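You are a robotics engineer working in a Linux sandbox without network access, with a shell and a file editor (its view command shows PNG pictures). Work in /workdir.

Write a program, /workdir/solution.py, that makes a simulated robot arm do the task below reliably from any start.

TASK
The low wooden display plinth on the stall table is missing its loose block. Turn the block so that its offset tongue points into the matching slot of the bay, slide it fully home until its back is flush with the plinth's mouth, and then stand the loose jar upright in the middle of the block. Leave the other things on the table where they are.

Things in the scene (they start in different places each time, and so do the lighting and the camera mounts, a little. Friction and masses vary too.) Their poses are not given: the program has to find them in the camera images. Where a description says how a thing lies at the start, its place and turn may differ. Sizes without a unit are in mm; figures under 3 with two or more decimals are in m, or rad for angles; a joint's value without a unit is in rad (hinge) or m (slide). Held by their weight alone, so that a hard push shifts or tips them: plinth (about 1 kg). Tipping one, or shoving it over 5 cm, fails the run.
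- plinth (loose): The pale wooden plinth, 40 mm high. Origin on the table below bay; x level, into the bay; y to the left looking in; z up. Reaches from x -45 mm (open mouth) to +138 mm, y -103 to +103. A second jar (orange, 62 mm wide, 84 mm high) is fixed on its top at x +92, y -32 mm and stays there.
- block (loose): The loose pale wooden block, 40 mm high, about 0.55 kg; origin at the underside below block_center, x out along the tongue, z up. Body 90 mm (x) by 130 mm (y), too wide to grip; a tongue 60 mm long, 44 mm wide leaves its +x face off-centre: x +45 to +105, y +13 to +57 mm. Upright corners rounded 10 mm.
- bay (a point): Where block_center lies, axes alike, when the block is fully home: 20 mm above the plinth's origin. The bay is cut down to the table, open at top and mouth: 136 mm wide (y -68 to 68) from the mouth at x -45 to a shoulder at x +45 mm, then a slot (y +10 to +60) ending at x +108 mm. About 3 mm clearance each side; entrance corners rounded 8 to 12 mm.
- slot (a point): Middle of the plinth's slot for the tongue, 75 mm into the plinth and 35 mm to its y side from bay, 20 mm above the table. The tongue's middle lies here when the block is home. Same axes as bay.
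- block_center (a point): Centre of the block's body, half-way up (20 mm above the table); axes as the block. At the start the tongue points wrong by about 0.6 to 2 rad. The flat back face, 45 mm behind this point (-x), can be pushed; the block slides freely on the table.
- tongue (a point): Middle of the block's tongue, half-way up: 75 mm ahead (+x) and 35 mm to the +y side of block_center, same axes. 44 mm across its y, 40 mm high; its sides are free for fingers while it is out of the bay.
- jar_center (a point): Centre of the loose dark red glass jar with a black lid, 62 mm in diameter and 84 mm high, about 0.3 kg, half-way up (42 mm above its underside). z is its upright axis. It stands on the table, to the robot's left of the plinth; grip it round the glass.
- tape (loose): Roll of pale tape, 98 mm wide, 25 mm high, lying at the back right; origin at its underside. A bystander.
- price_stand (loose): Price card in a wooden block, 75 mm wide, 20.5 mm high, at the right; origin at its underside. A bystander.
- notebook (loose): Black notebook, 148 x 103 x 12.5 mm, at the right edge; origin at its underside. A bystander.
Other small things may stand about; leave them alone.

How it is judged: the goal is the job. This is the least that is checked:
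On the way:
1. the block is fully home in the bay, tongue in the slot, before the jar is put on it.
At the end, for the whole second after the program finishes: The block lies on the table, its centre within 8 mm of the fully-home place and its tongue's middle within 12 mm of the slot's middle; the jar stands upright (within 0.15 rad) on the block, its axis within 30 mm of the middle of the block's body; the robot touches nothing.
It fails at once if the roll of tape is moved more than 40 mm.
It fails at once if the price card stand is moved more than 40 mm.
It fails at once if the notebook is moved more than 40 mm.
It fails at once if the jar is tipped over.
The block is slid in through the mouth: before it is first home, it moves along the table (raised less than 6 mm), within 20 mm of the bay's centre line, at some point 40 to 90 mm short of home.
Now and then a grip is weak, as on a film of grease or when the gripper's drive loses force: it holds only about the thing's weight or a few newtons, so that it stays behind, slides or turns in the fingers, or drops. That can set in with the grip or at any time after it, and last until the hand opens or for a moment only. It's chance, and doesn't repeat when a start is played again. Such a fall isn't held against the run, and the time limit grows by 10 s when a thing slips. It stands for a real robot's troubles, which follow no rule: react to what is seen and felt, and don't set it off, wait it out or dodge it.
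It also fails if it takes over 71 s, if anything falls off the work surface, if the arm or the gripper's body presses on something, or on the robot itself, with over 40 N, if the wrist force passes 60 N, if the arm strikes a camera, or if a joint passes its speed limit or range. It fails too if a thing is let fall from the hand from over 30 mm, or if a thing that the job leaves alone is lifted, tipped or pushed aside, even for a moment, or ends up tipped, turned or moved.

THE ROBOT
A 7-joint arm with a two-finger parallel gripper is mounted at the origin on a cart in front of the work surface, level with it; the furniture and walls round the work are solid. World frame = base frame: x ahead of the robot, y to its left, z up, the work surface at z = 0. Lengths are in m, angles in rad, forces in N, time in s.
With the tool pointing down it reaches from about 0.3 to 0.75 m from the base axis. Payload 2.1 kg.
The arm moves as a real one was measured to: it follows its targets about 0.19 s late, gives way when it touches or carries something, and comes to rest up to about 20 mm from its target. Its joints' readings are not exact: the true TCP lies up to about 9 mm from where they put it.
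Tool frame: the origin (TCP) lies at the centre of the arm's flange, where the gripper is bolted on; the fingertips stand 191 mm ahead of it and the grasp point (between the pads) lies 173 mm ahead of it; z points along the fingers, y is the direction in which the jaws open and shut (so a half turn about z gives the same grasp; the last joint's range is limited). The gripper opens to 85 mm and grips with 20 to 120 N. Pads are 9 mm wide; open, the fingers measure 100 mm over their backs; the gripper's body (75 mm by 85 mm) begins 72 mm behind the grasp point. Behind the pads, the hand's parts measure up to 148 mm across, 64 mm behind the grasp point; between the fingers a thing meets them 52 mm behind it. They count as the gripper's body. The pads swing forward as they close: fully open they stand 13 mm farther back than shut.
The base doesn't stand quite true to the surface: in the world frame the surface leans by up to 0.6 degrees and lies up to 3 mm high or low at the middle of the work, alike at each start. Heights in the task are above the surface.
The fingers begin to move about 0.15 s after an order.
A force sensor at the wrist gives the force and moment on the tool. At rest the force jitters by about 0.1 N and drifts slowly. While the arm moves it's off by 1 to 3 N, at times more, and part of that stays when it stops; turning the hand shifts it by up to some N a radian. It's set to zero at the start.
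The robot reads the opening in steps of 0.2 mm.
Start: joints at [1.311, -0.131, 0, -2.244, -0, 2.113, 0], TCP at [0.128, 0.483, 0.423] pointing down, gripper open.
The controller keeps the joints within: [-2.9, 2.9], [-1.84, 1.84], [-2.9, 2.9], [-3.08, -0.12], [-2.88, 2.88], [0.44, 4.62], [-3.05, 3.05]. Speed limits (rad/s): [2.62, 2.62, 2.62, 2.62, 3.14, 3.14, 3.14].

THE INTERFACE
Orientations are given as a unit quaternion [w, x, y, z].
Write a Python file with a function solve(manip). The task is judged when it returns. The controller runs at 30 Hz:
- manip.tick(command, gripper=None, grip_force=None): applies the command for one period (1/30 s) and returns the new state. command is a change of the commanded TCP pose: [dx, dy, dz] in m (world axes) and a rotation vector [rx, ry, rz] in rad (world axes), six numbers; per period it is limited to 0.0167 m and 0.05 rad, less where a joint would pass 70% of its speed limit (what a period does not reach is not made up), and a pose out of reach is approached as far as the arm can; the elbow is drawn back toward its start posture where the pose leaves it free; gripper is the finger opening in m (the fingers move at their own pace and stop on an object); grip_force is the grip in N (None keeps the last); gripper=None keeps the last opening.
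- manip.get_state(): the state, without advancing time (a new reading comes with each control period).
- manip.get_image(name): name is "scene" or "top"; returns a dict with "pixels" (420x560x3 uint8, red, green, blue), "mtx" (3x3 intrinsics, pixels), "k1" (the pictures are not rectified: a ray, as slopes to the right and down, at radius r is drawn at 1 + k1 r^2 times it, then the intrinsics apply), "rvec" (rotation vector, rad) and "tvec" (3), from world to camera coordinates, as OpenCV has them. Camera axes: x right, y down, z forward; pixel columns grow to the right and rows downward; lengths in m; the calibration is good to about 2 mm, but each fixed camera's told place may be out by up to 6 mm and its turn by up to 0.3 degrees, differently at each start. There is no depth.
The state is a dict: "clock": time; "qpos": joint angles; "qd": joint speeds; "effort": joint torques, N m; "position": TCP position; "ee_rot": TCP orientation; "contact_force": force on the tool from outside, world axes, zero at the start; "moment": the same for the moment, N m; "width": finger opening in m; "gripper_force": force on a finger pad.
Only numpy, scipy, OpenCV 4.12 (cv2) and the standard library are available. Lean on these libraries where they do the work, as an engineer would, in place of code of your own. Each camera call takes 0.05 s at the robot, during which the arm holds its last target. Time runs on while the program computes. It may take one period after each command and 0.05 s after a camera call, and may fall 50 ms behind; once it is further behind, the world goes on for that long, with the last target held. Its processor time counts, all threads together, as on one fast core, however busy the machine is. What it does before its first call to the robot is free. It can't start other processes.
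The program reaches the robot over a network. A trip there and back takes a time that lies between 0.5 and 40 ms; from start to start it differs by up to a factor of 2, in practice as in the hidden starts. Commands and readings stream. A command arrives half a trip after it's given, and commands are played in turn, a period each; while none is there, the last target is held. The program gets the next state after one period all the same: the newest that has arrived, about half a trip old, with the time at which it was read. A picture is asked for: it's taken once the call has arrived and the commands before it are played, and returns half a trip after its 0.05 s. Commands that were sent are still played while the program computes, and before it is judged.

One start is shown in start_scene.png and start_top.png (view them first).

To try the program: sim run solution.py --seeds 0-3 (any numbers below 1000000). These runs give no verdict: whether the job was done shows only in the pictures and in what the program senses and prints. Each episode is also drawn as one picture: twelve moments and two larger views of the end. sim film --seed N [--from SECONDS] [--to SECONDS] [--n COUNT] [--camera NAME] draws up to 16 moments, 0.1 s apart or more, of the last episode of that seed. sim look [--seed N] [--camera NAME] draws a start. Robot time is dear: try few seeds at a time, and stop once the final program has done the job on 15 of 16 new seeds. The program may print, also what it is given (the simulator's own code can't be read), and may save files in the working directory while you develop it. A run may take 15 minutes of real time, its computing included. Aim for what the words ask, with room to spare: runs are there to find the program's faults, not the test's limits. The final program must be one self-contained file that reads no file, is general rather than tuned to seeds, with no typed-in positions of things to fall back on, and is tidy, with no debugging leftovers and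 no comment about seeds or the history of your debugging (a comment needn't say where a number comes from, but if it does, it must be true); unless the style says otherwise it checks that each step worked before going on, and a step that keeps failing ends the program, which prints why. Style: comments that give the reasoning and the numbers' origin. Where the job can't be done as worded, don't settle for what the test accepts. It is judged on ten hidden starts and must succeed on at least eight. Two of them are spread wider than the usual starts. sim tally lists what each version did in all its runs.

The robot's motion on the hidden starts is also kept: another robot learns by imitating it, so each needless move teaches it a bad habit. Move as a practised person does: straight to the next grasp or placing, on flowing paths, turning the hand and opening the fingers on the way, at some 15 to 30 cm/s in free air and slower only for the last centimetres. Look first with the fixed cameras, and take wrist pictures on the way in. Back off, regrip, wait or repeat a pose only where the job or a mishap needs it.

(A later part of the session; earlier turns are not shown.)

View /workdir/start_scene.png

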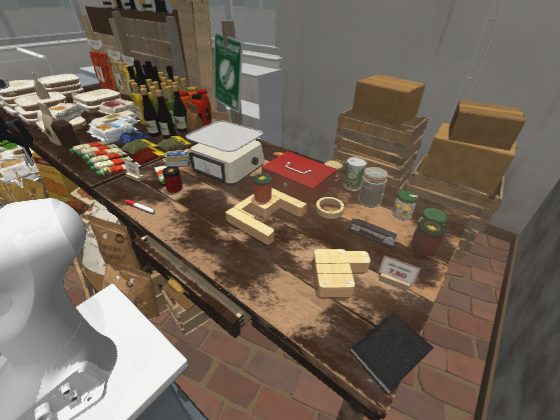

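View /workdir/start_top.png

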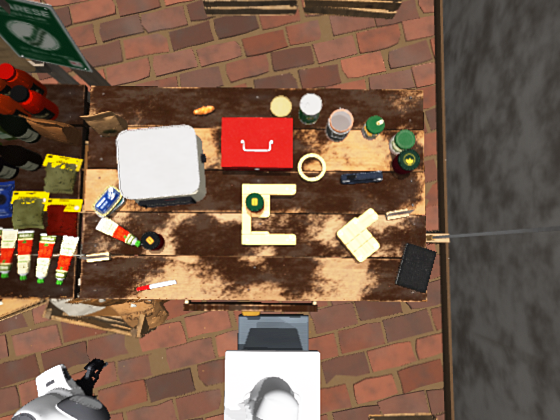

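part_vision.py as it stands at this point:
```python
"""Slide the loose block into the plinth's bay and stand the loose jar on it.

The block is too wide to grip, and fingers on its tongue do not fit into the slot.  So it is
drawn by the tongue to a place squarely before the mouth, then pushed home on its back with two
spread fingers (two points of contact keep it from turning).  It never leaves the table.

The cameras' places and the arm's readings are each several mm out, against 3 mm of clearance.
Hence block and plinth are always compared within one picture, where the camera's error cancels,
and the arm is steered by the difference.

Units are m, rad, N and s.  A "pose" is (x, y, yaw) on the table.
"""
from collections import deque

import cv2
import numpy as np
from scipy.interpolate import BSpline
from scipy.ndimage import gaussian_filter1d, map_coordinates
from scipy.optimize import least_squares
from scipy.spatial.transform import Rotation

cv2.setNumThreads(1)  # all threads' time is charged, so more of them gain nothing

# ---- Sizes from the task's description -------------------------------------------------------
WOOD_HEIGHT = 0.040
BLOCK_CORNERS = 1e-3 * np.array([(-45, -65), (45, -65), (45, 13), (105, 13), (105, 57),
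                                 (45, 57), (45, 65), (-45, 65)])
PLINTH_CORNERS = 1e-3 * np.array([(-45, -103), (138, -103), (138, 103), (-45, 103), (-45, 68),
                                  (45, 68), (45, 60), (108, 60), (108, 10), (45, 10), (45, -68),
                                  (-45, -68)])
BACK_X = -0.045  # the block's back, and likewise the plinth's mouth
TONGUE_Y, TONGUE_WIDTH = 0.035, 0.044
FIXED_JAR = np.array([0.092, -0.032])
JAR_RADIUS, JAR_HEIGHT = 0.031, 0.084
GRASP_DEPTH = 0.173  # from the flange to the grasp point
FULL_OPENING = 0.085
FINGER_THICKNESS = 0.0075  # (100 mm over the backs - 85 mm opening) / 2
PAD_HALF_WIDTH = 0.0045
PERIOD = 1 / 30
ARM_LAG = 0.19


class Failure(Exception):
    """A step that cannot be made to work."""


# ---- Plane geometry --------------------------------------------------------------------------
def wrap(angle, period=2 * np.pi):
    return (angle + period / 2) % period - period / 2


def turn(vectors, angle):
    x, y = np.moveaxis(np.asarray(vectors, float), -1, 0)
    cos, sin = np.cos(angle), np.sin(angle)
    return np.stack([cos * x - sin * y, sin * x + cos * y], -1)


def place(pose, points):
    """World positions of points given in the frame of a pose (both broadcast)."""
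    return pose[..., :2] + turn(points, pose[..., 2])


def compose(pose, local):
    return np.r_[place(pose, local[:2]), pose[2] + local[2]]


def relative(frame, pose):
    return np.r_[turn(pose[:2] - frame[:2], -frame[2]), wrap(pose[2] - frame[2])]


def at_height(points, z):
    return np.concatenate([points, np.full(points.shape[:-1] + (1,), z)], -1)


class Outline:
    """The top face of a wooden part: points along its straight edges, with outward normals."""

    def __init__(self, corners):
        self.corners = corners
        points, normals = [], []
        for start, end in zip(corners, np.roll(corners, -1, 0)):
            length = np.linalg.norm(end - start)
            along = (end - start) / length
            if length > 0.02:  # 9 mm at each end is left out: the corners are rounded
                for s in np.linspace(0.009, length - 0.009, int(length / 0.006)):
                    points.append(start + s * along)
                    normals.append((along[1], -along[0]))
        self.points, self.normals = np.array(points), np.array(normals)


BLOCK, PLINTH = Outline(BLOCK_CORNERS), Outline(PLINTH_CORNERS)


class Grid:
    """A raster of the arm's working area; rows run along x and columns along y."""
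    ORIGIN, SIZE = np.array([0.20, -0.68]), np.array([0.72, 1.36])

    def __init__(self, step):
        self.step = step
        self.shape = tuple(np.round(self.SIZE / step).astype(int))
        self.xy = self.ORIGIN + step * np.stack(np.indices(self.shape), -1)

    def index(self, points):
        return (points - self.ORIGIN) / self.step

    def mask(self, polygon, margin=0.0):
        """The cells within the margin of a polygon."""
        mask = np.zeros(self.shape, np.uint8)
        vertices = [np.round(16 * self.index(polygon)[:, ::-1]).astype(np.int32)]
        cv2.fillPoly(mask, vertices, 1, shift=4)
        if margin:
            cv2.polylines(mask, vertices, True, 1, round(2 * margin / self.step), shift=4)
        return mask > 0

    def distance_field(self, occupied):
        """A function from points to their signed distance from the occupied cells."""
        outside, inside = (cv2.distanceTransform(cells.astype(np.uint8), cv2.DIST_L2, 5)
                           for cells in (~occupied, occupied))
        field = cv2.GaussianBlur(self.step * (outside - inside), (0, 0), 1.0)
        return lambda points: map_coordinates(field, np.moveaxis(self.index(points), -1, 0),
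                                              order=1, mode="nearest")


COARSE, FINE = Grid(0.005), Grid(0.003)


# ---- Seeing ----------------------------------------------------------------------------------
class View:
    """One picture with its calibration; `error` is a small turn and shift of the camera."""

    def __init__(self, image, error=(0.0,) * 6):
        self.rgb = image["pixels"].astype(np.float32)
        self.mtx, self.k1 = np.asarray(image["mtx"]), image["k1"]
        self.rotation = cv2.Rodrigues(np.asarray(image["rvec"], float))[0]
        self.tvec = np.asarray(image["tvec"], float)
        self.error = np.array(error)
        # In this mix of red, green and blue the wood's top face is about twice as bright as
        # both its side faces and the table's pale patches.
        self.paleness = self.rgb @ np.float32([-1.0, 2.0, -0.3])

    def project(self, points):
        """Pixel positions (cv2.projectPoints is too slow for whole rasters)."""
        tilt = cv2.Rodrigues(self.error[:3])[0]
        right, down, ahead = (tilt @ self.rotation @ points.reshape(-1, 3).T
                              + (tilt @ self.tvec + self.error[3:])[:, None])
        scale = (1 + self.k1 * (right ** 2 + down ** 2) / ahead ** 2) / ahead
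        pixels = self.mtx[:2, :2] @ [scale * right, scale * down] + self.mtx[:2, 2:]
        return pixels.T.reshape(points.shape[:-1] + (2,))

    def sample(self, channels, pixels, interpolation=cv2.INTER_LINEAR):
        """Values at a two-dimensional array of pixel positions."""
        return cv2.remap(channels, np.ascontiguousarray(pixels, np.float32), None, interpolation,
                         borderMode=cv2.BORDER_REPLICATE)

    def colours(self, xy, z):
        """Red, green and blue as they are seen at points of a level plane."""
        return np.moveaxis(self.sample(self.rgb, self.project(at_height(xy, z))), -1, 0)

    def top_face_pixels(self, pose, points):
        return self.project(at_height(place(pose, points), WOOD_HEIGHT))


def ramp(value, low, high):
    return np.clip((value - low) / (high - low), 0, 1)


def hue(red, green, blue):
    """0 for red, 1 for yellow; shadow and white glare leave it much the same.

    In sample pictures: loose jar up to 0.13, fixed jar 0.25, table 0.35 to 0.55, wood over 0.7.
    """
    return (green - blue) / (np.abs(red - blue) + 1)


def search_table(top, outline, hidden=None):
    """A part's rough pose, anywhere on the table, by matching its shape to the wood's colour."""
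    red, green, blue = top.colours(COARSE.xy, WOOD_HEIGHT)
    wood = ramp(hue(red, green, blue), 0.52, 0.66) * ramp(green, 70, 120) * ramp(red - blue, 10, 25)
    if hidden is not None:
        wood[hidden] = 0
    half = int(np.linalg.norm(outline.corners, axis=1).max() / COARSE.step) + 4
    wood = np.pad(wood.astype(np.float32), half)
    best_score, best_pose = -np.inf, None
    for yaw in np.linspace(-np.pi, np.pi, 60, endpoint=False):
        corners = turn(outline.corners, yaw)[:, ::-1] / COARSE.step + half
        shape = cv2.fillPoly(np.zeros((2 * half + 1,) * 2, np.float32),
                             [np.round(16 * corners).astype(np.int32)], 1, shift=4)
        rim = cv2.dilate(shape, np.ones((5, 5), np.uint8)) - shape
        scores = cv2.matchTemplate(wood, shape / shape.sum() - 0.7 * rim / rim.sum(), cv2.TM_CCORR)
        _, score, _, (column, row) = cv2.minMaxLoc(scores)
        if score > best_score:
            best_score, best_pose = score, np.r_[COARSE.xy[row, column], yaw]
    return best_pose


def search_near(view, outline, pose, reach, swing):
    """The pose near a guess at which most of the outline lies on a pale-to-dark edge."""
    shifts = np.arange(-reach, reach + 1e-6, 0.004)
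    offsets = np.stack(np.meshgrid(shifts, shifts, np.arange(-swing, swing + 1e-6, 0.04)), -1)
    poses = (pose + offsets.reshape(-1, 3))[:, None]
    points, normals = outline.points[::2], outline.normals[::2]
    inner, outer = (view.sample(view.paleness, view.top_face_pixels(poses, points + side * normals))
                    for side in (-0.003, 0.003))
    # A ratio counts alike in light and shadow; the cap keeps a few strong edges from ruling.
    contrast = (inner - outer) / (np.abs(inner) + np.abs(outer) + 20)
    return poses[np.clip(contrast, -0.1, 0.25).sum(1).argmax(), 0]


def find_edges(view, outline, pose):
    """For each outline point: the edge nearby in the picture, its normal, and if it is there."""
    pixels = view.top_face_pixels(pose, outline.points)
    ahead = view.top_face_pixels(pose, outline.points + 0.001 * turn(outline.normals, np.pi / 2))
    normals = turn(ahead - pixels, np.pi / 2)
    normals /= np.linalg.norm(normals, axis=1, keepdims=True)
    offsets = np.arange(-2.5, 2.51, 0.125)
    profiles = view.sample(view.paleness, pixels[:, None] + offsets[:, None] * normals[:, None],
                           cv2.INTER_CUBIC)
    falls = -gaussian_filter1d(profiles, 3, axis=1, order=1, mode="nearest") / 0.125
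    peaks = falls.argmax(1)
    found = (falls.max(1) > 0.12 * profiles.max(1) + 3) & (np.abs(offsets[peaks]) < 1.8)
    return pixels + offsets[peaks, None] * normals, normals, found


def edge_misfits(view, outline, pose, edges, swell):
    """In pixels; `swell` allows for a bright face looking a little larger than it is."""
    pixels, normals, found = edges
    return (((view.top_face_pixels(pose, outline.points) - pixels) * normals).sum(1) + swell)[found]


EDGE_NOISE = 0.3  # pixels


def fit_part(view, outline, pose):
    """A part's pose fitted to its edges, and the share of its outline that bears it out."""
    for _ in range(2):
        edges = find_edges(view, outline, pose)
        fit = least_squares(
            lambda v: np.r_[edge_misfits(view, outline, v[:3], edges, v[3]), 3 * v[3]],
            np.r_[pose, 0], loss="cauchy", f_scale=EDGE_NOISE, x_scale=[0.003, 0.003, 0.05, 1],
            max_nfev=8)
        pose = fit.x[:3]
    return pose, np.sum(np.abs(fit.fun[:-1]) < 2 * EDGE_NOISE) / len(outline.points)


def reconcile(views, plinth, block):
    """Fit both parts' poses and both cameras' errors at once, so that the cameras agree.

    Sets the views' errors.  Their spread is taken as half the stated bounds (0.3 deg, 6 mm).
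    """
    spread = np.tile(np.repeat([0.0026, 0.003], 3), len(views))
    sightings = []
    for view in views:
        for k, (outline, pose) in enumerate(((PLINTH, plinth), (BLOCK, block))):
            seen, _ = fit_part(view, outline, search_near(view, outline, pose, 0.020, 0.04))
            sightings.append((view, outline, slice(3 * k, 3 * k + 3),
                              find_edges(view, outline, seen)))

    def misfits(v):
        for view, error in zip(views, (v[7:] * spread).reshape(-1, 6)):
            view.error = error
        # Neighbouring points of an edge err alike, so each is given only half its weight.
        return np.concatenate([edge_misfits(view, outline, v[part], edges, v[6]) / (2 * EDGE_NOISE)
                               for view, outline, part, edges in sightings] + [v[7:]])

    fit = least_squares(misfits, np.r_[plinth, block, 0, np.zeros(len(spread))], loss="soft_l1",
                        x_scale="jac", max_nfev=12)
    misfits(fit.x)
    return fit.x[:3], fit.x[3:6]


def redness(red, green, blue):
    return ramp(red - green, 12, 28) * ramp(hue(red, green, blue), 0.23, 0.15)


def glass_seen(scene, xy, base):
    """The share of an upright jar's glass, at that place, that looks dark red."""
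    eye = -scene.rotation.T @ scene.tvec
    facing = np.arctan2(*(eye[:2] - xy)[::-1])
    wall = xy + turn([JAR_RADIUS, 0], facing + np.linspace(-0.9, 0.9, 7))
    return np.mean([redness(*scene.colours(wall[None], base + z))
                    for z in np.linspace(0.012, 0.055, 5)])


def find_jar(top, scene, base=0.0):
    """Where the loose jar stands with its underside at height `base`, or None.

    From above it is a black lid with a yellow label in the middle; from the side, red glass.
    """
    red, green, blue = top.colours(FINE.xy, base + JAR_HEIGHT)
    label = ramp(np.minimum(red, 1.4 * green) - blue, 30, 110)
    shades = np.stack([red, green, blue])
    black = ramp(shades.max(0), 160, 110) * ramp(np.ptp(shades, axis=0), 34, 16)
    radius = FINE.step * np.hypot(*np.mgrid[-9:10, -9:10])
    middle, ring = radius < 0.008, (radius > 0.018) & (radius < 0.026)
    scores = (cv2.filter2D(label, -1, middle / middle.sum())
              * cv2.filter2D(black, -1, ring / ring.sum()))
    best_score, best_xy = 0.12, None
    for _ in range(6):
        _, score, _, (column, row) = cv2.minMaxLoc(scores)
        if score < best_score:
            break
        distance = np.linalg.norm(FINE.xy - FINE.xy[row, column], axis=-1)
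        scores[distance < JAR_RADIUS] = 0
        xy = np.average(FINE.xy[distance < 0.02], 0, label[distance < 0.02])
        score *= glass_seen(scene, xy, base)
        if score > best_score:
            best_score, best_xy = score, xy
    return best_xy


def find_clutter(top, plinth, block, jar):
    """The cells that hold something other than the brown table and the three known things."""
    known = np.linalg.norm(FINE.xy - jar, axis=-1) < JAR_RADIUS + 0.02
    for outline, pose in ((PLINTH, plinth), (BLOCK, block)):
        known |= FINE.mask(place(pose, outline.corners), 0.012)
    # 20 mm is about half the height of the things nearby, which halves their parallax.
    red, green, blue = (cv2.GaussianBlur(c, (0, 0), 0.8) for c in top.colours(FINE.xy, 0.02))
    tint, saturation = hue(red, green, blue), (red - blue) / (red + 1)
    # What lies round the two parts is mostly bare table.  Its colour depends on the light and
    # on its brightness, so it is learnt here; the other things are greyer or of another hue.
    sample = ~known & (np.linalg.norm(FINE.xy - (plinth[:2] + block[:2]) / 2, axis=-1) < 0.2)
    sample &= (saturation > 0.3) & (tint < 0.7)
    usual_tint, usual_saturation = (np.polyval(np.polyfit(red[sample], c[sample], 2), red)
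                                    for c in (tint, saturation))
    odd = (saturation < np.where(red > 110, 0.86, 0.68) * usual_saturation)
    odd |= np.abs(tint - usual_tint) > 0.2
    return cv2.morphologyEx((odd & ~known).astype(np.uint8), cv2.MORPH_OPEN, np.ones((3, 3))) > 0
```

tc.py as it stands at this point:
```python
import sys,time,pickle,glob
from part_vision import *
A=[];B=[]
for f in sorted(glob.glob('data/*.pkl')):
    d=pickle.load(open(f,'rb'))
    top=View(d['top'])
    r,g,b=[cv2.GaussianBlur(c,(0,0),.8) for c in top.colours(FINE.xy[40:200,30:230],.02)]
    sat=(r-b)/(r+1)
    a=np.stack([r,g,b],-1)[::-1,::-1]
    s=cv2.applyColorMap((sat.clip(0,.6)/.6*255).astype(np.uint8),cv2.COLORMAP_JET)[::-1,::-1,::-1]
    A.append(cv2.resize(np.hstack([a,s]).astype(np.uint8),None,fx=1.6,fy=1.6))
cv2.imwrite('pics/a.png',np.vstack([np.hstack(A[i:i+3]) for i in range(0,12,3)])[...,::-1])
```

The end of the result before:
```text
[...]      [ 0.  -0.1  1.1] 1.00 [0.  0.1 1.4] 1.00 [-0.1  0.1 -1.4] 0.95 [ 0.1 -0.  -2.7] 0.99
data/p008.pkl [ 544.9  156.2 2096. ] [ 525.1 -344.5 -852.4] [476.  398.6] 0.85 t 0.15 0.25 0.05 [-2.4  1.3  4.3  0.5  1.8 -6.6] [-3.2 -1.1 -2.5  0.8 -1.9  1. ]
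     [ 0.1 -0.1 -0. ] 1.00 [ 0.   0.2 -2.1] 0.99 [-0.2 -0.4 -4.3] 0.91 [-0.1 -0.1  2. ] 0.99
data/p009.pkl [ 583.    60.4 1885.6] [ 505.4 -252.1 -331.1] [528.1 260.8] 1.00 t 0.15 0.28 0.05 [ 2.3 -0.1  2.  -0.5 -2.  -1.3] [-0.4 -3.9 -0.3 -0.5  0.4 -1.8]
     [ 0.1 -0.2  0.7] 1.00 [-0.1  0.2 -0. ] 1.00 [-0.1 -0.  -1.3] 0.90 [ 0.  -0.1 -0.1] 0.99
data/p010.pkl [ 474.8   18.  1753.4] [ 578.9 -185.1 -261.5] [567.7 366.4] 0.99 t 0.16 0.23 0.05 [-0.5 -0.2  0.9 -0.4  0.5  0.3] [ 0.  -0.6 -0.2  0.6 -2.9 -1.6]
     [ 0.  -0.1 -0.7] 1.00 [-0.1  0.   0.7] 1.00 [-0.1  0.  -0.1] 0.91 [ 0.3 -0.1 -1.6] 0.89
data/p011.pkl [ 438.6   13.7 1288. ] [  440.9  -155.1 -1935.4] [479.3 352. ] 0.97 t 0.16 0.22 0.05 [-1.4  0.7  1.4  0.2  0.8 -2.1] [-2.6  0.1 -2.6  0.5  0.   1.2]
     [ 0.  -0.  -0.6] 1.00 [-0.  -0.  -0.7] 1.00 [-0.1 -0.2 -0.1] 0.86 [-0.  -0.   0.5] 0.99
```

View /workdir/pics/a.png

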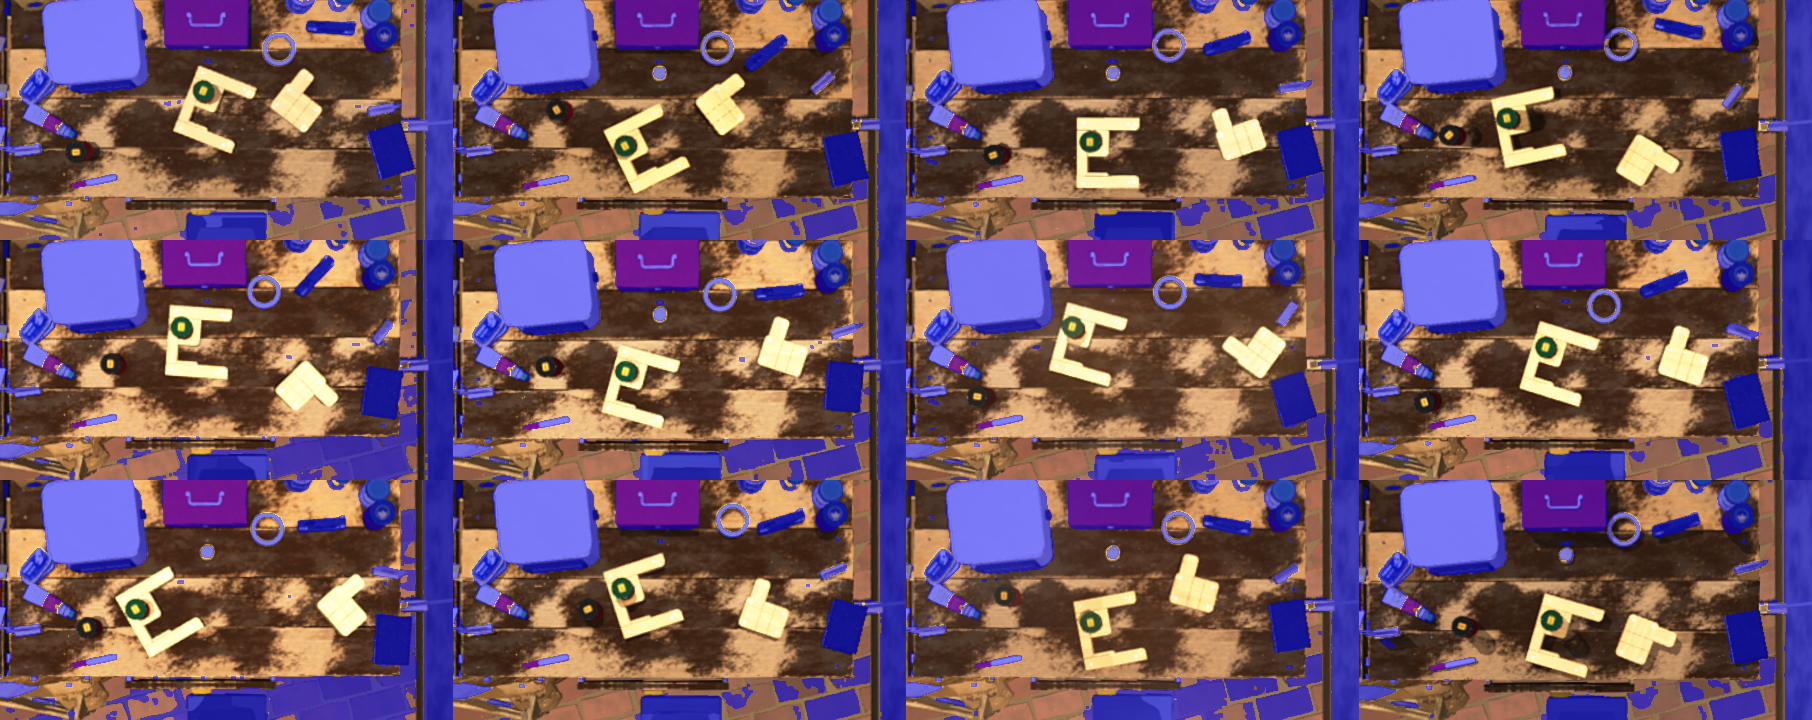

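```bash
cd /workdir; python3 - <<'E'
s=open('part_vision.py').read()
a=s.index("    odd = (saturation <")
s=s[:a]+'''    # The bounds are wider where the table is dark (noise) or nearly white (clipping).
    odd = saturation < usual_saturation * np.interp(red, [90, 120, 215, 240], [.68, .86, .86, .68])
    odd |= np.abs(tint - usual_tint) > np.interp(red, [215, 240], [0.2, 0.3])
    odd = cv2.morphologyEx((odd & ~known).astype(np.uint8), cv2.MORPH_OPEN, np.ones((3, 3)))
    _, labels, stats, _ = cv2.connectedComponentsWithStats(odd)
    # Specks of under 16 mm square are knots and glints in the boards.
    return (odd > 0) & (stats[labels, cv2.CC_STAT_AREA] * FINE.step ** 2 > 0.016 ** 2)
'''
open('part_vision.py','w').write(s)
E
cat > part_rest.py <<'E'


# ---- Planning --------------------------------------------------------------------------------
# A cubic B-spline with 7 control points, sampled at 33 places: room for a bend or two.
SPLINE = BSpline.design_matrix(np.linspace(0, 1, 33), np.r_[0, 0, 0, np.linspace(0, 1, 5), 1, 1, 1],
                               3).toarray()


def plan_path(start, goal, intrusion, bulge=(0.0, 0.0, 0.0)):
    """A short, smooth run of poses that keeps `intrusion(poses)` small, and its cost.

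    The search starts from the straight line, with its middle moved by `bulge`.
    """
    straight = np.linspace(start, goal, len(SPLINE))
    weights = np.array([1, 1, 0.1])  # a radian counts as 10 cm, about the block's radius

    def poses(v):
        return straight + SPLINE[:, 1:-1] @ v.reshape(-1, 3) / weights

    def costs(v):
        path = poses(v)
        return np.r_[np.diff(path * weights, axis=0).ravel(),
                     4 * np.diff(path * weights, 2, axis=0).ravel(), intrusion(path)]

    guess = np.outer([0.4, 0.9, 1, 0.9, 0.4], bulge * weights).ravel()
    fit = least_squares(costs, guess, x_scale=0.02, ftol=1e-2, max_nfev=15)
    return poses(fit.x), fit.cost


# Points that stand for the block as it slides: round its edge, and at its rounded corners.
BLOCK_HULL = np.vstack([BLOCK.points[::3], 0.96 * BLOCK_CORNERS])


def plan_slide(block, goal, clutter_distance, plinth_distance):
    """The block's poses on its way to the goal, turning whichever way round is better."""
    # Above the pads the hand is wider than the tongue, and some things are taller than the block.
    hull = np.vstack([BLOCK_HULL, TONGUE_GRIP[:2] + (0, 0.05)])

    def intrusion(poses):
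        points = place(poses[:, None], hull)
        # The margins cover the arm's straying in motion (about 10 mm) and its reading errors.
        return np.r_[np.maximum(0.030 - clutter_distance(points).min(1), 0),
                     np.maximum(0.018 - plinth_distance(points[:, :-1]).min(1), 0)] * 3

    short_way = wrap(goal[2] - block[2])
    swings = [swing for swing in (short_way, short_way - np.copysign(2 * np.pi, short_way))
              if abs(swing) < 4.2]
    away = np.r_[turn([-0.02, 0], goal[2]), 0]
    plans = [plan_path(block, np.r_[goal[:2], block[2] + swing], intrusion, away)
             for swing in swings]
    return min(plans, key=lambda plan: plan[1])[0]


def wrist_angle(poses):
    """The last joint's angle, near enough, for hand poses with the tool pointing down."""
    return np.arctan2(poses[..., 1], poses[..., 0]) - poses[..., 2]


def nearest_grasp(poses, yaw_now):
    """Add to a run of hand poses the half turns that need least turning and suit the wrist."""
    options = [poses + (0, 0, k * np.pi) for k in range(-3, 4)]
    return min(options, key=lambda option: abs(option[0, 2] - yaw_now)
               + 100 * max(np.abs(wrist_angle(option)).max() - 2.7, 0))  # its range is 3.05


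# ---- Moving ----------------------------------------------------------------------------------
FREE_SPEED, SLIDE_SPEED, NEAR_SPEED, TOUCH_SPEED = 0.28, 0.16, 0.10, 0.025
TURN_SPEED = 1.2  # the controller allows 1.5 rad/s
POINTING_DOWN = Rotation.from_euler("x", np.pi)


def waypoint(pose, z, speed):
    """(x, y, z, yaw) of the grasp point, and the speed on the way there."""
    return np.r_[pose[:2], z, pose[2], speed]


class Arm:
    """Leads the grasp point along smooth paths, with the tool pointing down.

    Friction and load leave the arm up to 20 mm off its target, so a PI loop on the readings
    makes up the difference.  It compares them with the aim of one lag ago, and so doesn't
    fight the lag itself.
    """
    GAIN, INTEGRAL_GAIN = 0.5, 3.0  # the latter in 1/s: about as fast as the lag allows
    MOST_TRIM = np.repeat([0.03, 0.08], 3)  # bounds the force if something is in the way

    def __init__(self, manip):
        self.manip = manip
        self.read(manip.get_state())
        self.aim = np.r_[self.point, (self.rotation * POINTING_DOWN.inv()).as_euler("xyz")[2]]
        self.aims = deque([self.aim], maxlen=round(ARM_LAG / PERIOD) + 1)
        self.sent_position = np.array(self.state["position"])
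        self.sent_rotation = Rotation.from_euler("z", self.aim[3]) * POINTING_DOWN
        self.trim, self.miss = np.zeros(6), np.zeros(6)
        self.forces = deque([np.zeros(3)], maxlen=3)
        self.opening, self.grip_force = FULL_OPENING, None

    def read(self, state):
        self.state = state
        self.width = state["width"]
        self.rotation = Rotation.from_quat(np.roll(state["ee_rot"], -1))
        self.point = state["position"] + self.rotation.apply([0, 0, GRASP_DEPTH])

    @property
    def force(self):
        return np.mean(self.forces, 0)

    @property
    def pose(self):
        """The hand's pose by the readings; its yaw counts whole turns as the aim does."""
        return np.r_[self.point[:2], self.aims[0][3] - self.miss[5]]

    @property
    def aimed_pose(self):
        return self.aim[[0, 1, 3]]

    def step(self, aim):
        """One control period with the grasp point aimed at (x, y, z, yaw)."""
        self.aim = aim
        self.aims.append(aim)
        self.trim = np.clip(self.trim + self.INTEGRAL_GAIN * PERIOD * self.miss,
                            -self.MOST_TRIM, self.MOST_TRIM)
        correction = self.trim + self.GAIN * self.miss
        rotation = (Rotation.from_rotvec(correction[3:]) * Rotation.from_euler("z", aim[3])
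                    * POINTING_DOWN)
        shift = aim[:3] + correction[:3] - rotation.apply([0, 0, GRASP_DEPTH]) - self.sent_position
        twist = (rotation * self.sent_rotation.inv()).as_rotvec()
        # Keep within the controller's limits, so that the sum of the commands stays known.
        shift /= max(1, np.linalg.norm(shift) / 0.016)
        twist /= max(1, np.linalg.norm(twist) / 0.049)
        self.sent_position = self.sent_position + shift
        self.sent_rotation = Rotation.from_rotvec(twist) * self.sent_rotation
        self.read(self.manip.tick(np.r_[shift, twist], self.opening, self.grip_force))
        self.forces.append(self.state["contact_force"])
        due = self.aims[0]
        due_rotation = Rotation.from_euler("z", due[3]) * POINTING_DOWN
        self.miss = np.r_[due[:3] - self.point, (due_rotation * self.rotation.inv()).as_rotvec()]

    def move(self, waypoints, stop=None, blend=0.45, on_table=False):
        """Flow through the waypoints.  Returns False if `stop()` ended the move early.

        Averaging the path over `blend` seconds rounds its corners and eases its start and end.
        With `on_table` the height yields to the vertical force, since the table's true height
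        by the arm's readings differs by some mm from place to place.
        """
        waypoints = np.array(waypoints)
        knots = np.vstack([self.aim, waypoints[:, :4]])
        legs = np.diff(knots, axis=0)
        times = np.r_[0, np.cumsum(np.maximum(np.linalg.norm(legs[:, :3], axis=1) / waypoints[:, 4],
                                              np.abs(legs[:, 3]) / TURN_SPEED) + 1e-6)]
        window = np.hanning(round(blend / PERIOD) + 2)[1:-1]
        ticks = np.arange(1 - len(window), times[-1] / PERIOD + len(window)) * PERIOD
        path = np.stack([np.convolve(np.interp(ticks, times, column), window / window.sum(), "valid")
                         for column in knots.T], -1)
        rise = 0.0
        for aim in np.vstack([path[1:], np.tile(path[-1], (len(self.aims), 1))]):
            if on_table:
                rise += 0.001 * PERIOD * (self.force[2] - self.table_force)
            self.step(aim + (0, 0, rise, 0))
            if stop and stop():
                self.halt()
                return False
        return True

    def halt(self):
        """Aim at where the hand is now, giving up what the arm has yet to follow."""
        self.aim = np.r_[self.point, self.pose[2]]
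        self.aims.extend([self.aim] * self.aims.maxlen)
        self.miss[:] = 0

    def hold(self, seconds, until=None):
        for _ in range(round(seconds / PERIOD)):
            if until and until():
                break
            self.step(self.aim)

    def settle(self, tolerance):
        self.hold(0.6, lambda: np.linalg.norm(self.miss[:2]) < tolerance
                  and abs(self.miss[5]) < 10 * tolerance)

    def grip(self, width, force):
        """Close the fingers; True if they have stopped on something of that width."""
        self.opening, self.grip_force = 0.0, force
        self.hold(1.2, lambda: self.state["gripper_force"] > 0.6 * force
                  or self.width < width - 0.008)
        self.hold(0.1)
        return abs(self.width - width) < 0.005

    def release(self, opening):
        """Open the fingers, waiting only until they are clear of what they held."""
        clear = min(self.width + 0.008, opening - 0.002)
        self.opening = opening
        self.hold(0.8, lambda: self.width > clear)


# ---- The job ---------------------------------------------------------------------------------
# Hand poses in the block's frame.  The grip is on the flat of the tongue (x 45 to 95 mm).  The
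# push is level with the block's centre of area (y 6 mm), the pads' edges against its back.
TONGUE_GRIP = np.array([0.071, TONGUE_Y, 0])
PUSH_PLACE = np.array([BACK_X - PAD_HALF_WIDTH, 0.006, 0])
# Block poses in the plinth's frame.  At LINE_UP the tongue's tip is still 10 mm outside the
# mouth; at LET_GO the fingers are, so they have room to open.
LINE_UP, LET_GO = np.array([-0.160, 0, 0]), np.array([-0.135, 0, 0])
# This opening leaves 14 mm each side of the tongue, and puts both pads on the back's flat.
BLOCK_OPENING = 0.072
# Heights of the grasp point; the fingertips are 5 mm (open) to 18 mm (shut) below it, and the
# arm's readings and the table's lean together may be 12 mm out.
BLOCK_GRIP_Z, OVER_BLOCK_Z = 0.029, 0.075
JAR_GRIP_Z, OVER_JAR_Z = 0.050, 0.120
TRAVEL_Z = 0.175  # clears the fixed jar, whose top is at 124 mm
ATTEMPTS = 4


class Job:
    def __init__(self, manip):
        self.manip = manip
        self.arm = Arm(manip)
        self.camera_errors = {}
        # What the arm reads less what the cameras see, for one and the same place.
        self.hand_eye = np.zeros(3)
        self.survey()

    # -- Looking --
    def look(self, name):
        return View(self.manip.get_image(name), self.camera_errors.get(name, np.zeros(6)))

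    def survey(self):
        """Find everything, with the arm out of the cameras' way."""
        top, scene = self.look("top"), self.look("scene")
        plinth = search_table(top, PLINTH)
        block = search_table(top, BLOCK, COARSE.mask(place(plinth, PLINTH_CORNERS), 0.003))
        self.plinth, self.block = reconcile((top, scene), plinth, block)
        self.camera_errors = {"top": top.error, "scene": scene.error}
        self.jar = find_jar(top, scene)
        self.clutter_distance = FINE.distance_field(
            find_clutter(top, self.plinth, self.block, self.jar))

    def track(self, scene, outline, guess, reach=0.02, swing=0.12):
        pose, support = fit_part(scene, outline, search_near(scene, outline, guess, reach, swing))
        print("track", 1e3 * relative(self.plinth, pose).round(4), round(support, 2))
        return pose if support > 0.45 else None

    def blocked(self):
        """A stop condition for moves on which the hand should touch nothing."""
        before = self.arm.force
        return lambda: np.linalg.norm(self.arm.force - before) > 10

    # -- The block --
    def line_up_block(self):
        arm = self.arm
        plinth_distance = FINE.distance_field(FINE.mask(place(self.plinth, PLINTH_CORNERS)))
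        poses = plan_slide(self.block, compose(self.plinth, LINE_UP), self.clutter_distance,
                           plinth_distance)
        hand = nearest_grasp(np.array([compose(pose, TONGUE_GRIP) for pose in poses]), arm.aim[3])
        hand += self.hand_eye
        arm.opening = BLOCK_OPENING
        start = arm.aimed_pose
        way = hand[0] - start
        near = hand[0] - way * 0.10 / np.linalg.norm(way[:2])
        near[2] = hand[0, 2]
        ok = arm.move([waypoint(near, TRAVEL_Z, FREE_SPEED), waypoint(hand[0], 0.10, FREE_SPEED),
                       waypoint(hand[0], 0.06, 0.15), waypoint(hand[0], BLOCK_GRIP_Z, NEAR_SPEED)],
                      self.blocked())
        arm.table_force = arm.force[2]
        print("arrive", ok, arm.miss.round(4), arm.state["clock"])
        print("grip", arm.grip(TONGUE_WIDTH, 60), arm.width)
        arm.move([waypoint(pose, arm.aim[2], SLIDE_SPEED) for pose in hand[1:]], on_table=True)
        for i in range(3):
            held = arm.pose
            self.block = self.track(self.look("scene"), BLOCK, compose(self.plinth, LET_GO if i else LINE_UP))
            grip = relative(self.block, held)
            print("grip rel", grip.round(4), arm.miss.round(4), arm.state["clock"])
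            off = relative(self.plinth, self.block)
            if i and abs(off[1]) < 0.002 and abs(off[2]) < 0.025:
                break
            goal = compose(compose(self.plinth, LET_GO), grip)
            goal[2] = held[2] + wrap(goal[2] - held[2])
            arm.move([waypoint(goal, arm.aim[2], 0.06)], blend=0.3, on_table=True)
            arm.settle(0.001)
        self.hand_eye = np.r_[turn([0, grip[1] - TONGUE_Y], self.plinth[2]), wrap(grip[2], np.pi)]
        arm.release(BLOCK_OPENING)
        self.track(self.look("scene"), BLOCK, self.block)

    def push_home(self):
        arm = self.arm
        def hand(block, dx):
            pose = compose(block, PUSH_PLACE + (dx, 0, 0)) + self.hand_eye
            pose[2] = arm.aim[3] + wrap(pose[2] - arm.aim[3], np.pi)
            return pose
        behind = hand(self.block, -0.02)
        arm.move([waypoint(arm.aimed_pose, OVER_BLOCK_Z, 0.2), waypoint(behind, OVER_BLOCK_Z, FREE_SPEED),
                  waypoint(behind, BLOCK_GRIP_Z, 0.15)], blend=0.35)
        print("push", arm.state["clock"])
        arm.move([waypoint(hand(self.plinth, -0.02), BLOCK_GRIP_Z, NEAR_SPEED),
                  waypoint(hand(self.plinth, 0.010), BLOCK_GRIP_Z, TOUCH_SPEED)], blend=0.3)
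        scene = self.look("scene")
        print("pushed", arm.state["clock"])
        self.plinth = self.track(scene, PLINTH, self.plinth)
        self.block = self.track(scene, BLOCK, self.plinth)
        dx = relative(self.block, arm.pose)[0] - PUSH_PLACE[0]
        self.hand_eye[:2] += turn([dx, 0], self.plinth[2])
        print("hand_eye", self.hand_eye.round(4))

    def move_jar(self):
        arm = self.arm
        here = arm.aimed_pose
        back = here + np.r_[turn([-0.008, 0], self.plinth[2]), 0]
        grasp = np.r_[self.jar + self.hand_eye[:2], here[2]]
        arm.opening = FULL_OPENING
        arm.move([waypoint(back, 0.045, 0.1), waypoint(back, TRAVEL_Z, FREE_SPEED), waypoint(grasp, TRAVEL_Z, FREE_SPEED),
                  waypoint(grasp, 0.11, 0.2), waypoint(grasp, JAR_GRIP_Z, NEAR_SPEED)], self.blocked())
        self.look("scene")
        print("jar", arm.miss.round(4), arm.state["clock"], arm.grip(0.062, 50), arm.width)
        self.look("scene")
        goal = np.r_[self.block[:2] + self.hand_eye[:2], here[2]]
        fixed = place(self.plinth, FIXED_JAR) + self.hand_eye[:2]
        poses, _ = plan_path(grasp, goal, lambda p: 3 * np.maximum(0.097 - np.linalg.norm(p[:, :2] - fixed, axis=1), 0),
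                             np.r_[turn([0, 0.1], self.plinth[2]), 0])
        z = JAR_GRIP_Z + 0.065
        arm.move([waypoint(grasp, z, 0.15)] + [waypoint(p, z, 0.22) for p in poses[1:]]
                 + [waypoint(goal, JAR_GRIP_Z + 0.05, NEAR_SPEED)])
        before = arm.force[2]
        arm.move([waypoint(goal, JAR_GRIP_Z + 0.025, TOUCH_SPEED)], lambda: arm.force[2] > before + 4, blend=0.1)
        print("set", arm.point, arm.state["clock"])
        arm.release(FULL_OPENING)
        arm.move([waypoint(arm.aimed_pose, TRAVEL_Z, 0.2)])
        print(glass_seen(self.look("scene"), self.block[:2], 0.04))


def solve(manip):
    job = Job(manip)
    job.line_up_block()
    job.push_home()
    job.move_jar()
E
cat > wrap.py <<'E'

_solve=solve
def solve(manip):
    import pickle,os,traceback
    np.set_printoptions(suppress=True,linewidth=200)
    L=[];I=[];A=[None]
    _i=Arm.__init__
    def init(self,m): A[0]=self; _i(self,m)
    Arm.__init__=init
    class M:
        def get_state(s): return manip.get_state()
        def tick(s,c,g=None,f=None):
            st=manip.tick(c,g,f); a=A[0]; L.append(dict(st,aim=a.aim.copy(),miss=a.miss.copy(),trim=a.trim.copy(),g=g)); return st
        def get_image(s,n):
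            im=manip.get_image(n); I.append((len(L),n,im)); return im
    try: _solve(M())
    except Exception: print(traceback.format_exc())
    I.append((len(L),'scene',manip.get_image('scene')))
    tag='%05d'%(int(abs(I[0][2]['tvec'][0])*1e7)%100000)
    print('log',tag)
    pickle.dump((L,I),open('log/%s.pkl'%tag,'wb'))
E
cat > tp.py <<'E'
import pickle,glob,time
exec(open('dev.py').read())
ims=[]
for f in sorted(glob.glob('data/*.pkl')):
    d=pickle.load(open(f,'rb'))
    top,scene=View(d['top']),View(d['scene'])
    p=search_table(top,PLINTH); b=search_table(top,BLOCK,COARSE.mask(place(p,PLINTH.corners),0.003))
    p,b=reconcile((top,scene),p,b); j=find_jar(top,scene); c=find_clutter(top,p,b,j)
    t=time.process_time()
    cd=FINE.distance_field(c); pd=FINE.distance_field(FINE.mask(place(p,PLINTH_CORNERS)))
    P=plan_slide(b,compose(p,LINE_UP),cd,pd); pts=place(P[:,None],BLOCK_HULL)
    H=nearest_grasp(np.array([compose(q,TONGUE_GRIP) for q in P]),1.311)
    print(f,'%.2f s'%(time.process_time()-t),cd(pts).min().round(3),pd(pts).min().round(3),H[[0,-1],2].round(2),wrist_angle(H)[[0,-1]].round(2))
    a=np.moveaxis(top.colours(FINE.xy,.02),0,-1).copy(); a[c]=a[c]*.5+(0,0,128); a=cv2.resize(a.clip(0,255).astype(np.uint8),None,fx=2,fy=2)
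    for q in P[::4]: cv2.polylines(a,[(2*FINE.index(place(q,BLOCK_CORNERS))[:,::-1]).astype(np.int32)],True,(0,255,0))
    cv2.polylines(a,[(2*FINE.index(H[:,:2])[:,::-1]).astype(np.int32)],False,(255,0,0),2)
    ims.append(a[40:440,60:620][::-1,::-1])
cv2.imwrite('pics/a.png',np.vstack([np.hstack(ims[i:i+3]) for i in range(0,12,3)])[...,::-1])
E
cat part_vision.py part_rest.py wrap.py > dev.py; python3 tp.py
```

View /workdir/pics/a.png

```text
data/p000.pkl 0.22 s 0.039 0.018 [-0.66  1.2 ] [ 0.34 -1.36]
data/p001.pkl 0.29 s 0.03 0.02 [-0.91  2.03] [ 0.68 -2.11]
data/p002.pkl 0.09 s 0.043 0.02 [0.33 1.57] [-0.78 -1.72]
data/p003.pkl 0.14 s 0.055 0.019 [ 1.04 -1.36] [-1.55  1.41]
data/p004.pkl 0.11 s 0.051 0.02 [ 0.78 -1.64] [-1.35  1.55]
data/p005.pkl 0.12 s 0.057 0.02 [-0.32  1.3 ] [-0.11 -1.32]
data/p006.pkl 0.09 s 0.033 0.019 [0.94 1.3 ] [-1.42 -1.28]
data/p007.pkl 0.07 s 0.07 0.018 [-0.32  1.27] [-0.11 -1.36]
data/p008.pkl 0.47 s 0.006 0.017 [-0.85  2.1 ] [ 0.29 -1.99]
data/p009.pkl 0.19 s 0.051 0.02 [-0.33  1.89] [-0.06 -1.95]
data/p010.pkl 0.11 s 0.038 0.02 [-0.26  1.75] [ 0.01 -1.92]
data/p011.pkl 0.34 s 0.03 0.019 [ 1.21 -1.85] [-1.69  1.69]
```

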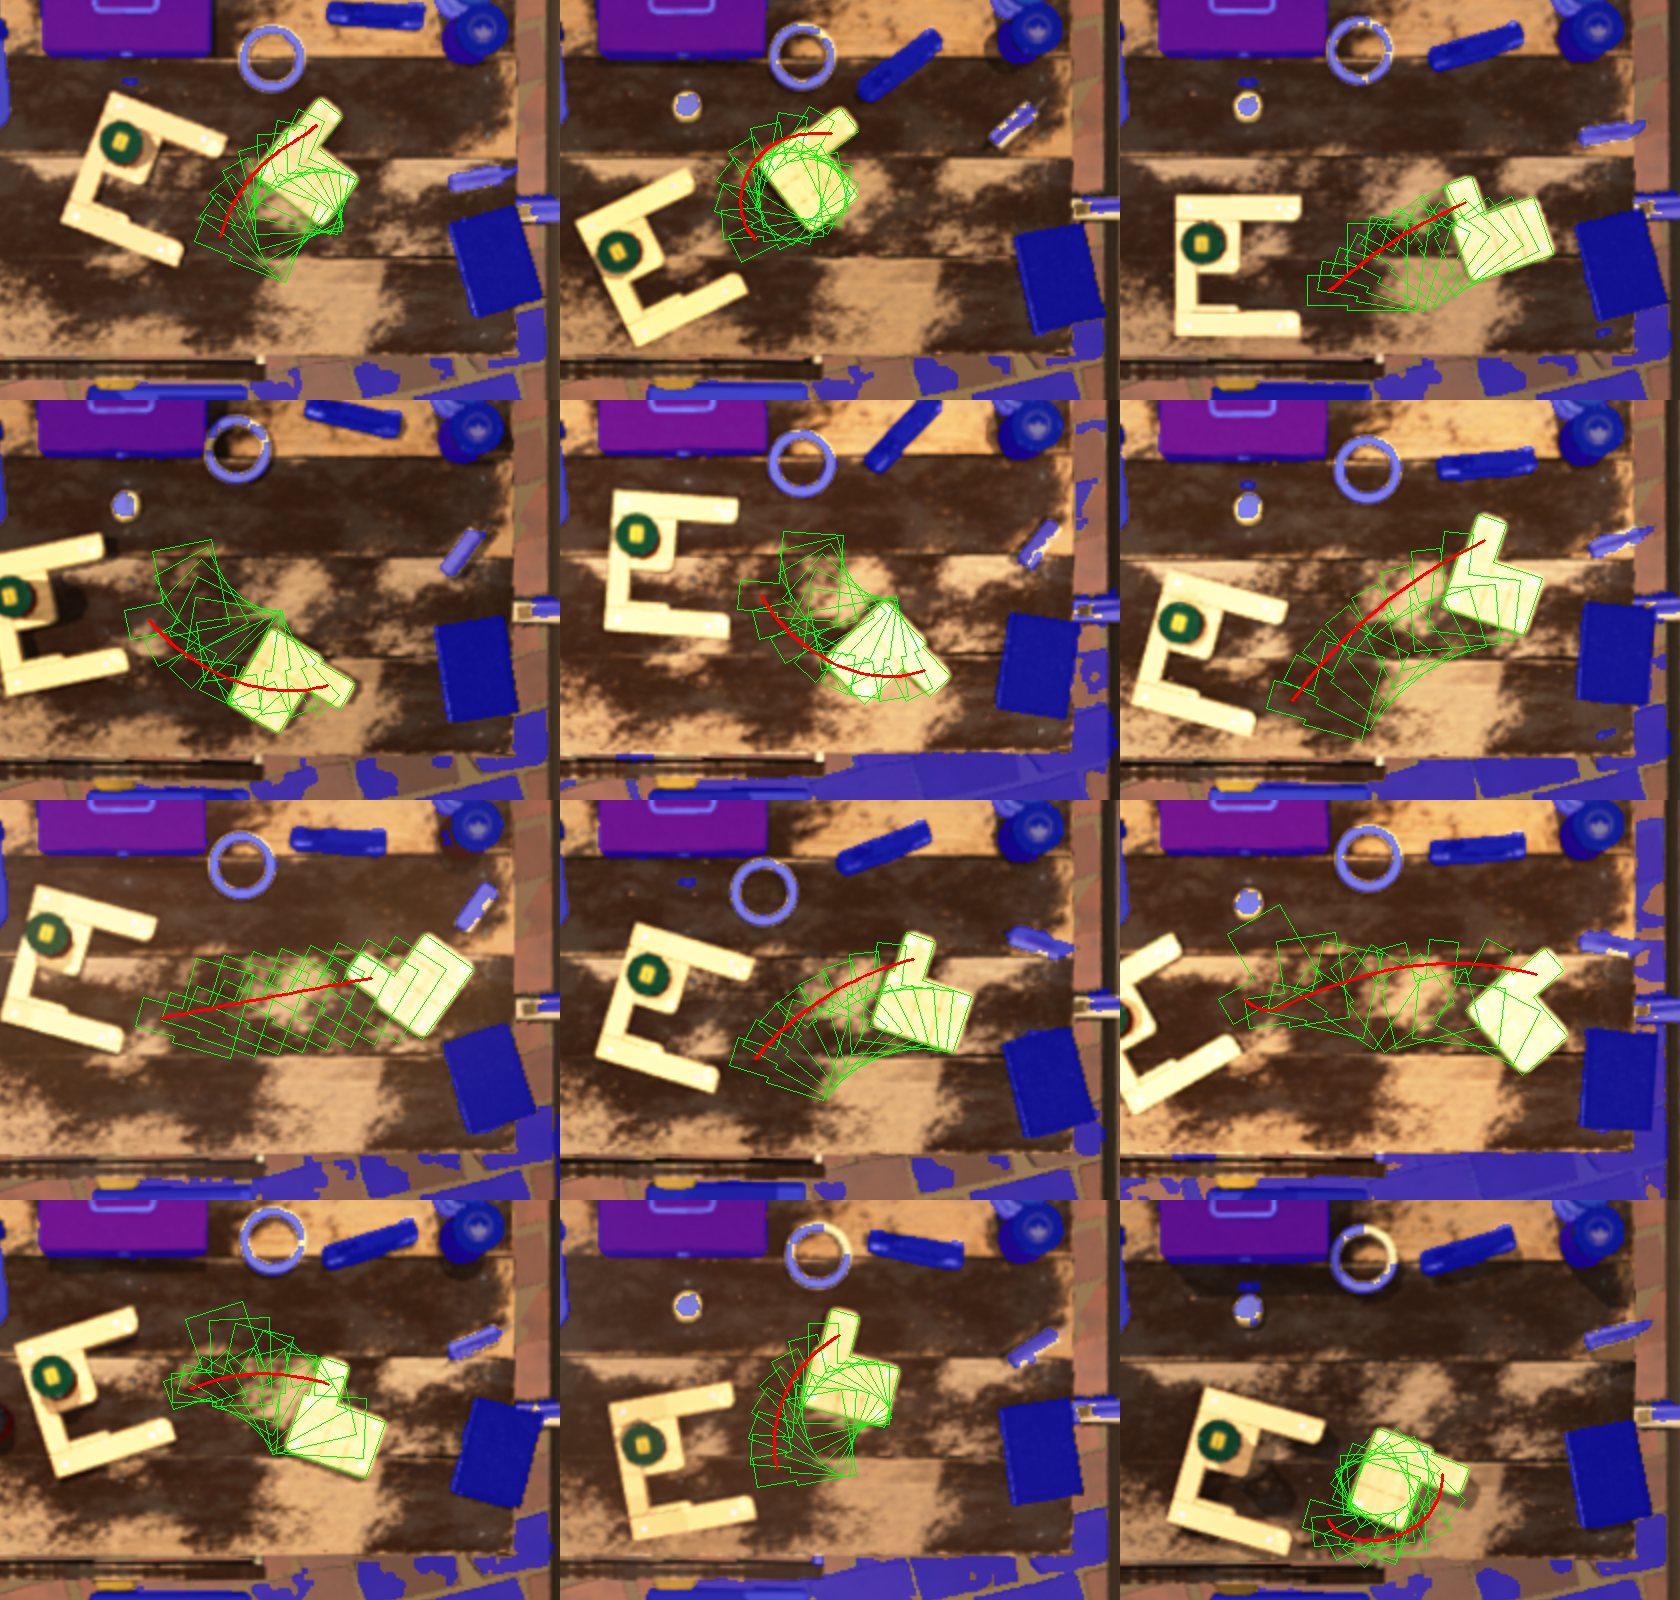

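```bash
cd /workdir; sed -i 's/    odd |= np.abs(tint - usual_tint) > np.interp(red, \[215, 240\], \[0.2, 0.3\])/    odd |= (np.abs(tint - usual_tint) > 0.2) | (tint > 0.7)/; s/The bounds are wider where/The bound is wider where/' part_vision.py; cat part_vision.py part_rest.py wrap.py > dev.py; sim run dev.py --seeds 0-1
```

```text
seed 0: ran (8.68 s, 0.17 s of it while the program computed)
  peaks (forces smoothed over 0.04 s; joint_speed as a share of its limit): {'wrist_N': 5.39, 'joint_speed': 0.35}
  printed:
    arrive False [0. 0. 0. 0. 0. 0.] 3.2333
    grip False 0.016157
    track [-177.2    2.1  -95.1] 0.12
    Traceback (most recent call last):
      File "/workdir/dev.py", line 681, in solve
        try: _solve(M())
             ~~~~~~^^^^^
      File "/workdir/dev.py", line 663, in solve
        job.line_up_block()
        ~~~~~~~~~~~~~~~~~^^
      File "/workdir/dev.py", line 602, in line_up_block
        grip = relative(self.block, held)
      File "/workdir/dev.py", line 68, in relative
        return np.r_[turn(pose[:2] - frame[:2], -frame[2]), wrap(pose[2] - frame[2])]
                                     ~~~~~^^^^
    TypeError: 'NoneType' object is not subscriptable
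    
    log 72598
seed 1: ran (17.2 s, 0.16 s of it while the program computed)
  peaks (forces smoothed over 0.04 s; joint_speed as a share of its limit): {'wrist_N': 8.21, 'joint_speed': 0.4}
  printed:
    arrive True [-0.0068 -0.0036 -0.0018 -0.0088  0.0007  0.0016] 4.425
    grip True 0.042280000000000005
    track [-144.5    1.9   29.1] 0.75
    grip rel [ 0.0591  0.0358 -0.005 ] [ 0.005  -0.0003 -0.001   0.0004 -0.0019 -0.0241] 8.0583
    track [-134.8   -3.3    4. ] 0.78
    grip rel [ 0.059   0.0349 -0.0087] [-0.0036 -0.0016 -0.0007  0.0004  0.0072 -0.0003] 9.4667
    track [-134.3   -0.3   -5.8] 0.78
    grip rel [ 0.059   0.0348 -0.0066] [-0.0003 -0.0012 -0.0001  0.0001  0.0038  0.0036] 10.6833
    track [-134.3    1.1    3.2] 0.77
    push 12.6667
    pushed 15.7333
    track [ 21.    0.3 -15.8] 0.39
    Traceback (most recent call last):
      File "/workdir/dev.py", line 681, in solve
        try: _solve(M())
             ~~~~~~^^^^^
      File "/workdir/dev.py", line 664, in solve
        job.push_home()
        ~~~~~~~~~~~~~^^
      File "/workdir/dev.py", line 630, in push_home
        self.block = self.track(scene, BLOCK, self.plinth)
                     ~~~~~~~~~~^^^^^^^^^^^^^^^^^^^^^^^^^^^
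      File "/workdir/dev.py", line 570, in track
        pose, support = fit_part(scene, outline, search_near(scene, outline, guess, reach, swing))
                                                 ~~~~~~~~~~~^^^^^^^^^^^^^^^^^^^^^^^^^^^^^^^^^^^^^
      File "/workdir/dev.py", line 200, in search_near
        poses = (pose + offsets.reshape(-1, 3))[:, None]
                 ~~~~~^~~~~~~~~~~~~~~~~~~~~~~~
    TypeError: unsupported operand type(s) for +: 'NoneType' and 'float'
    
    log 08653
seed 0 drawn, picture: /workdir/pics/film_16_0.png
seed 1 drawn, picture: /workdir/pics/film_16_1.png
2 run
```

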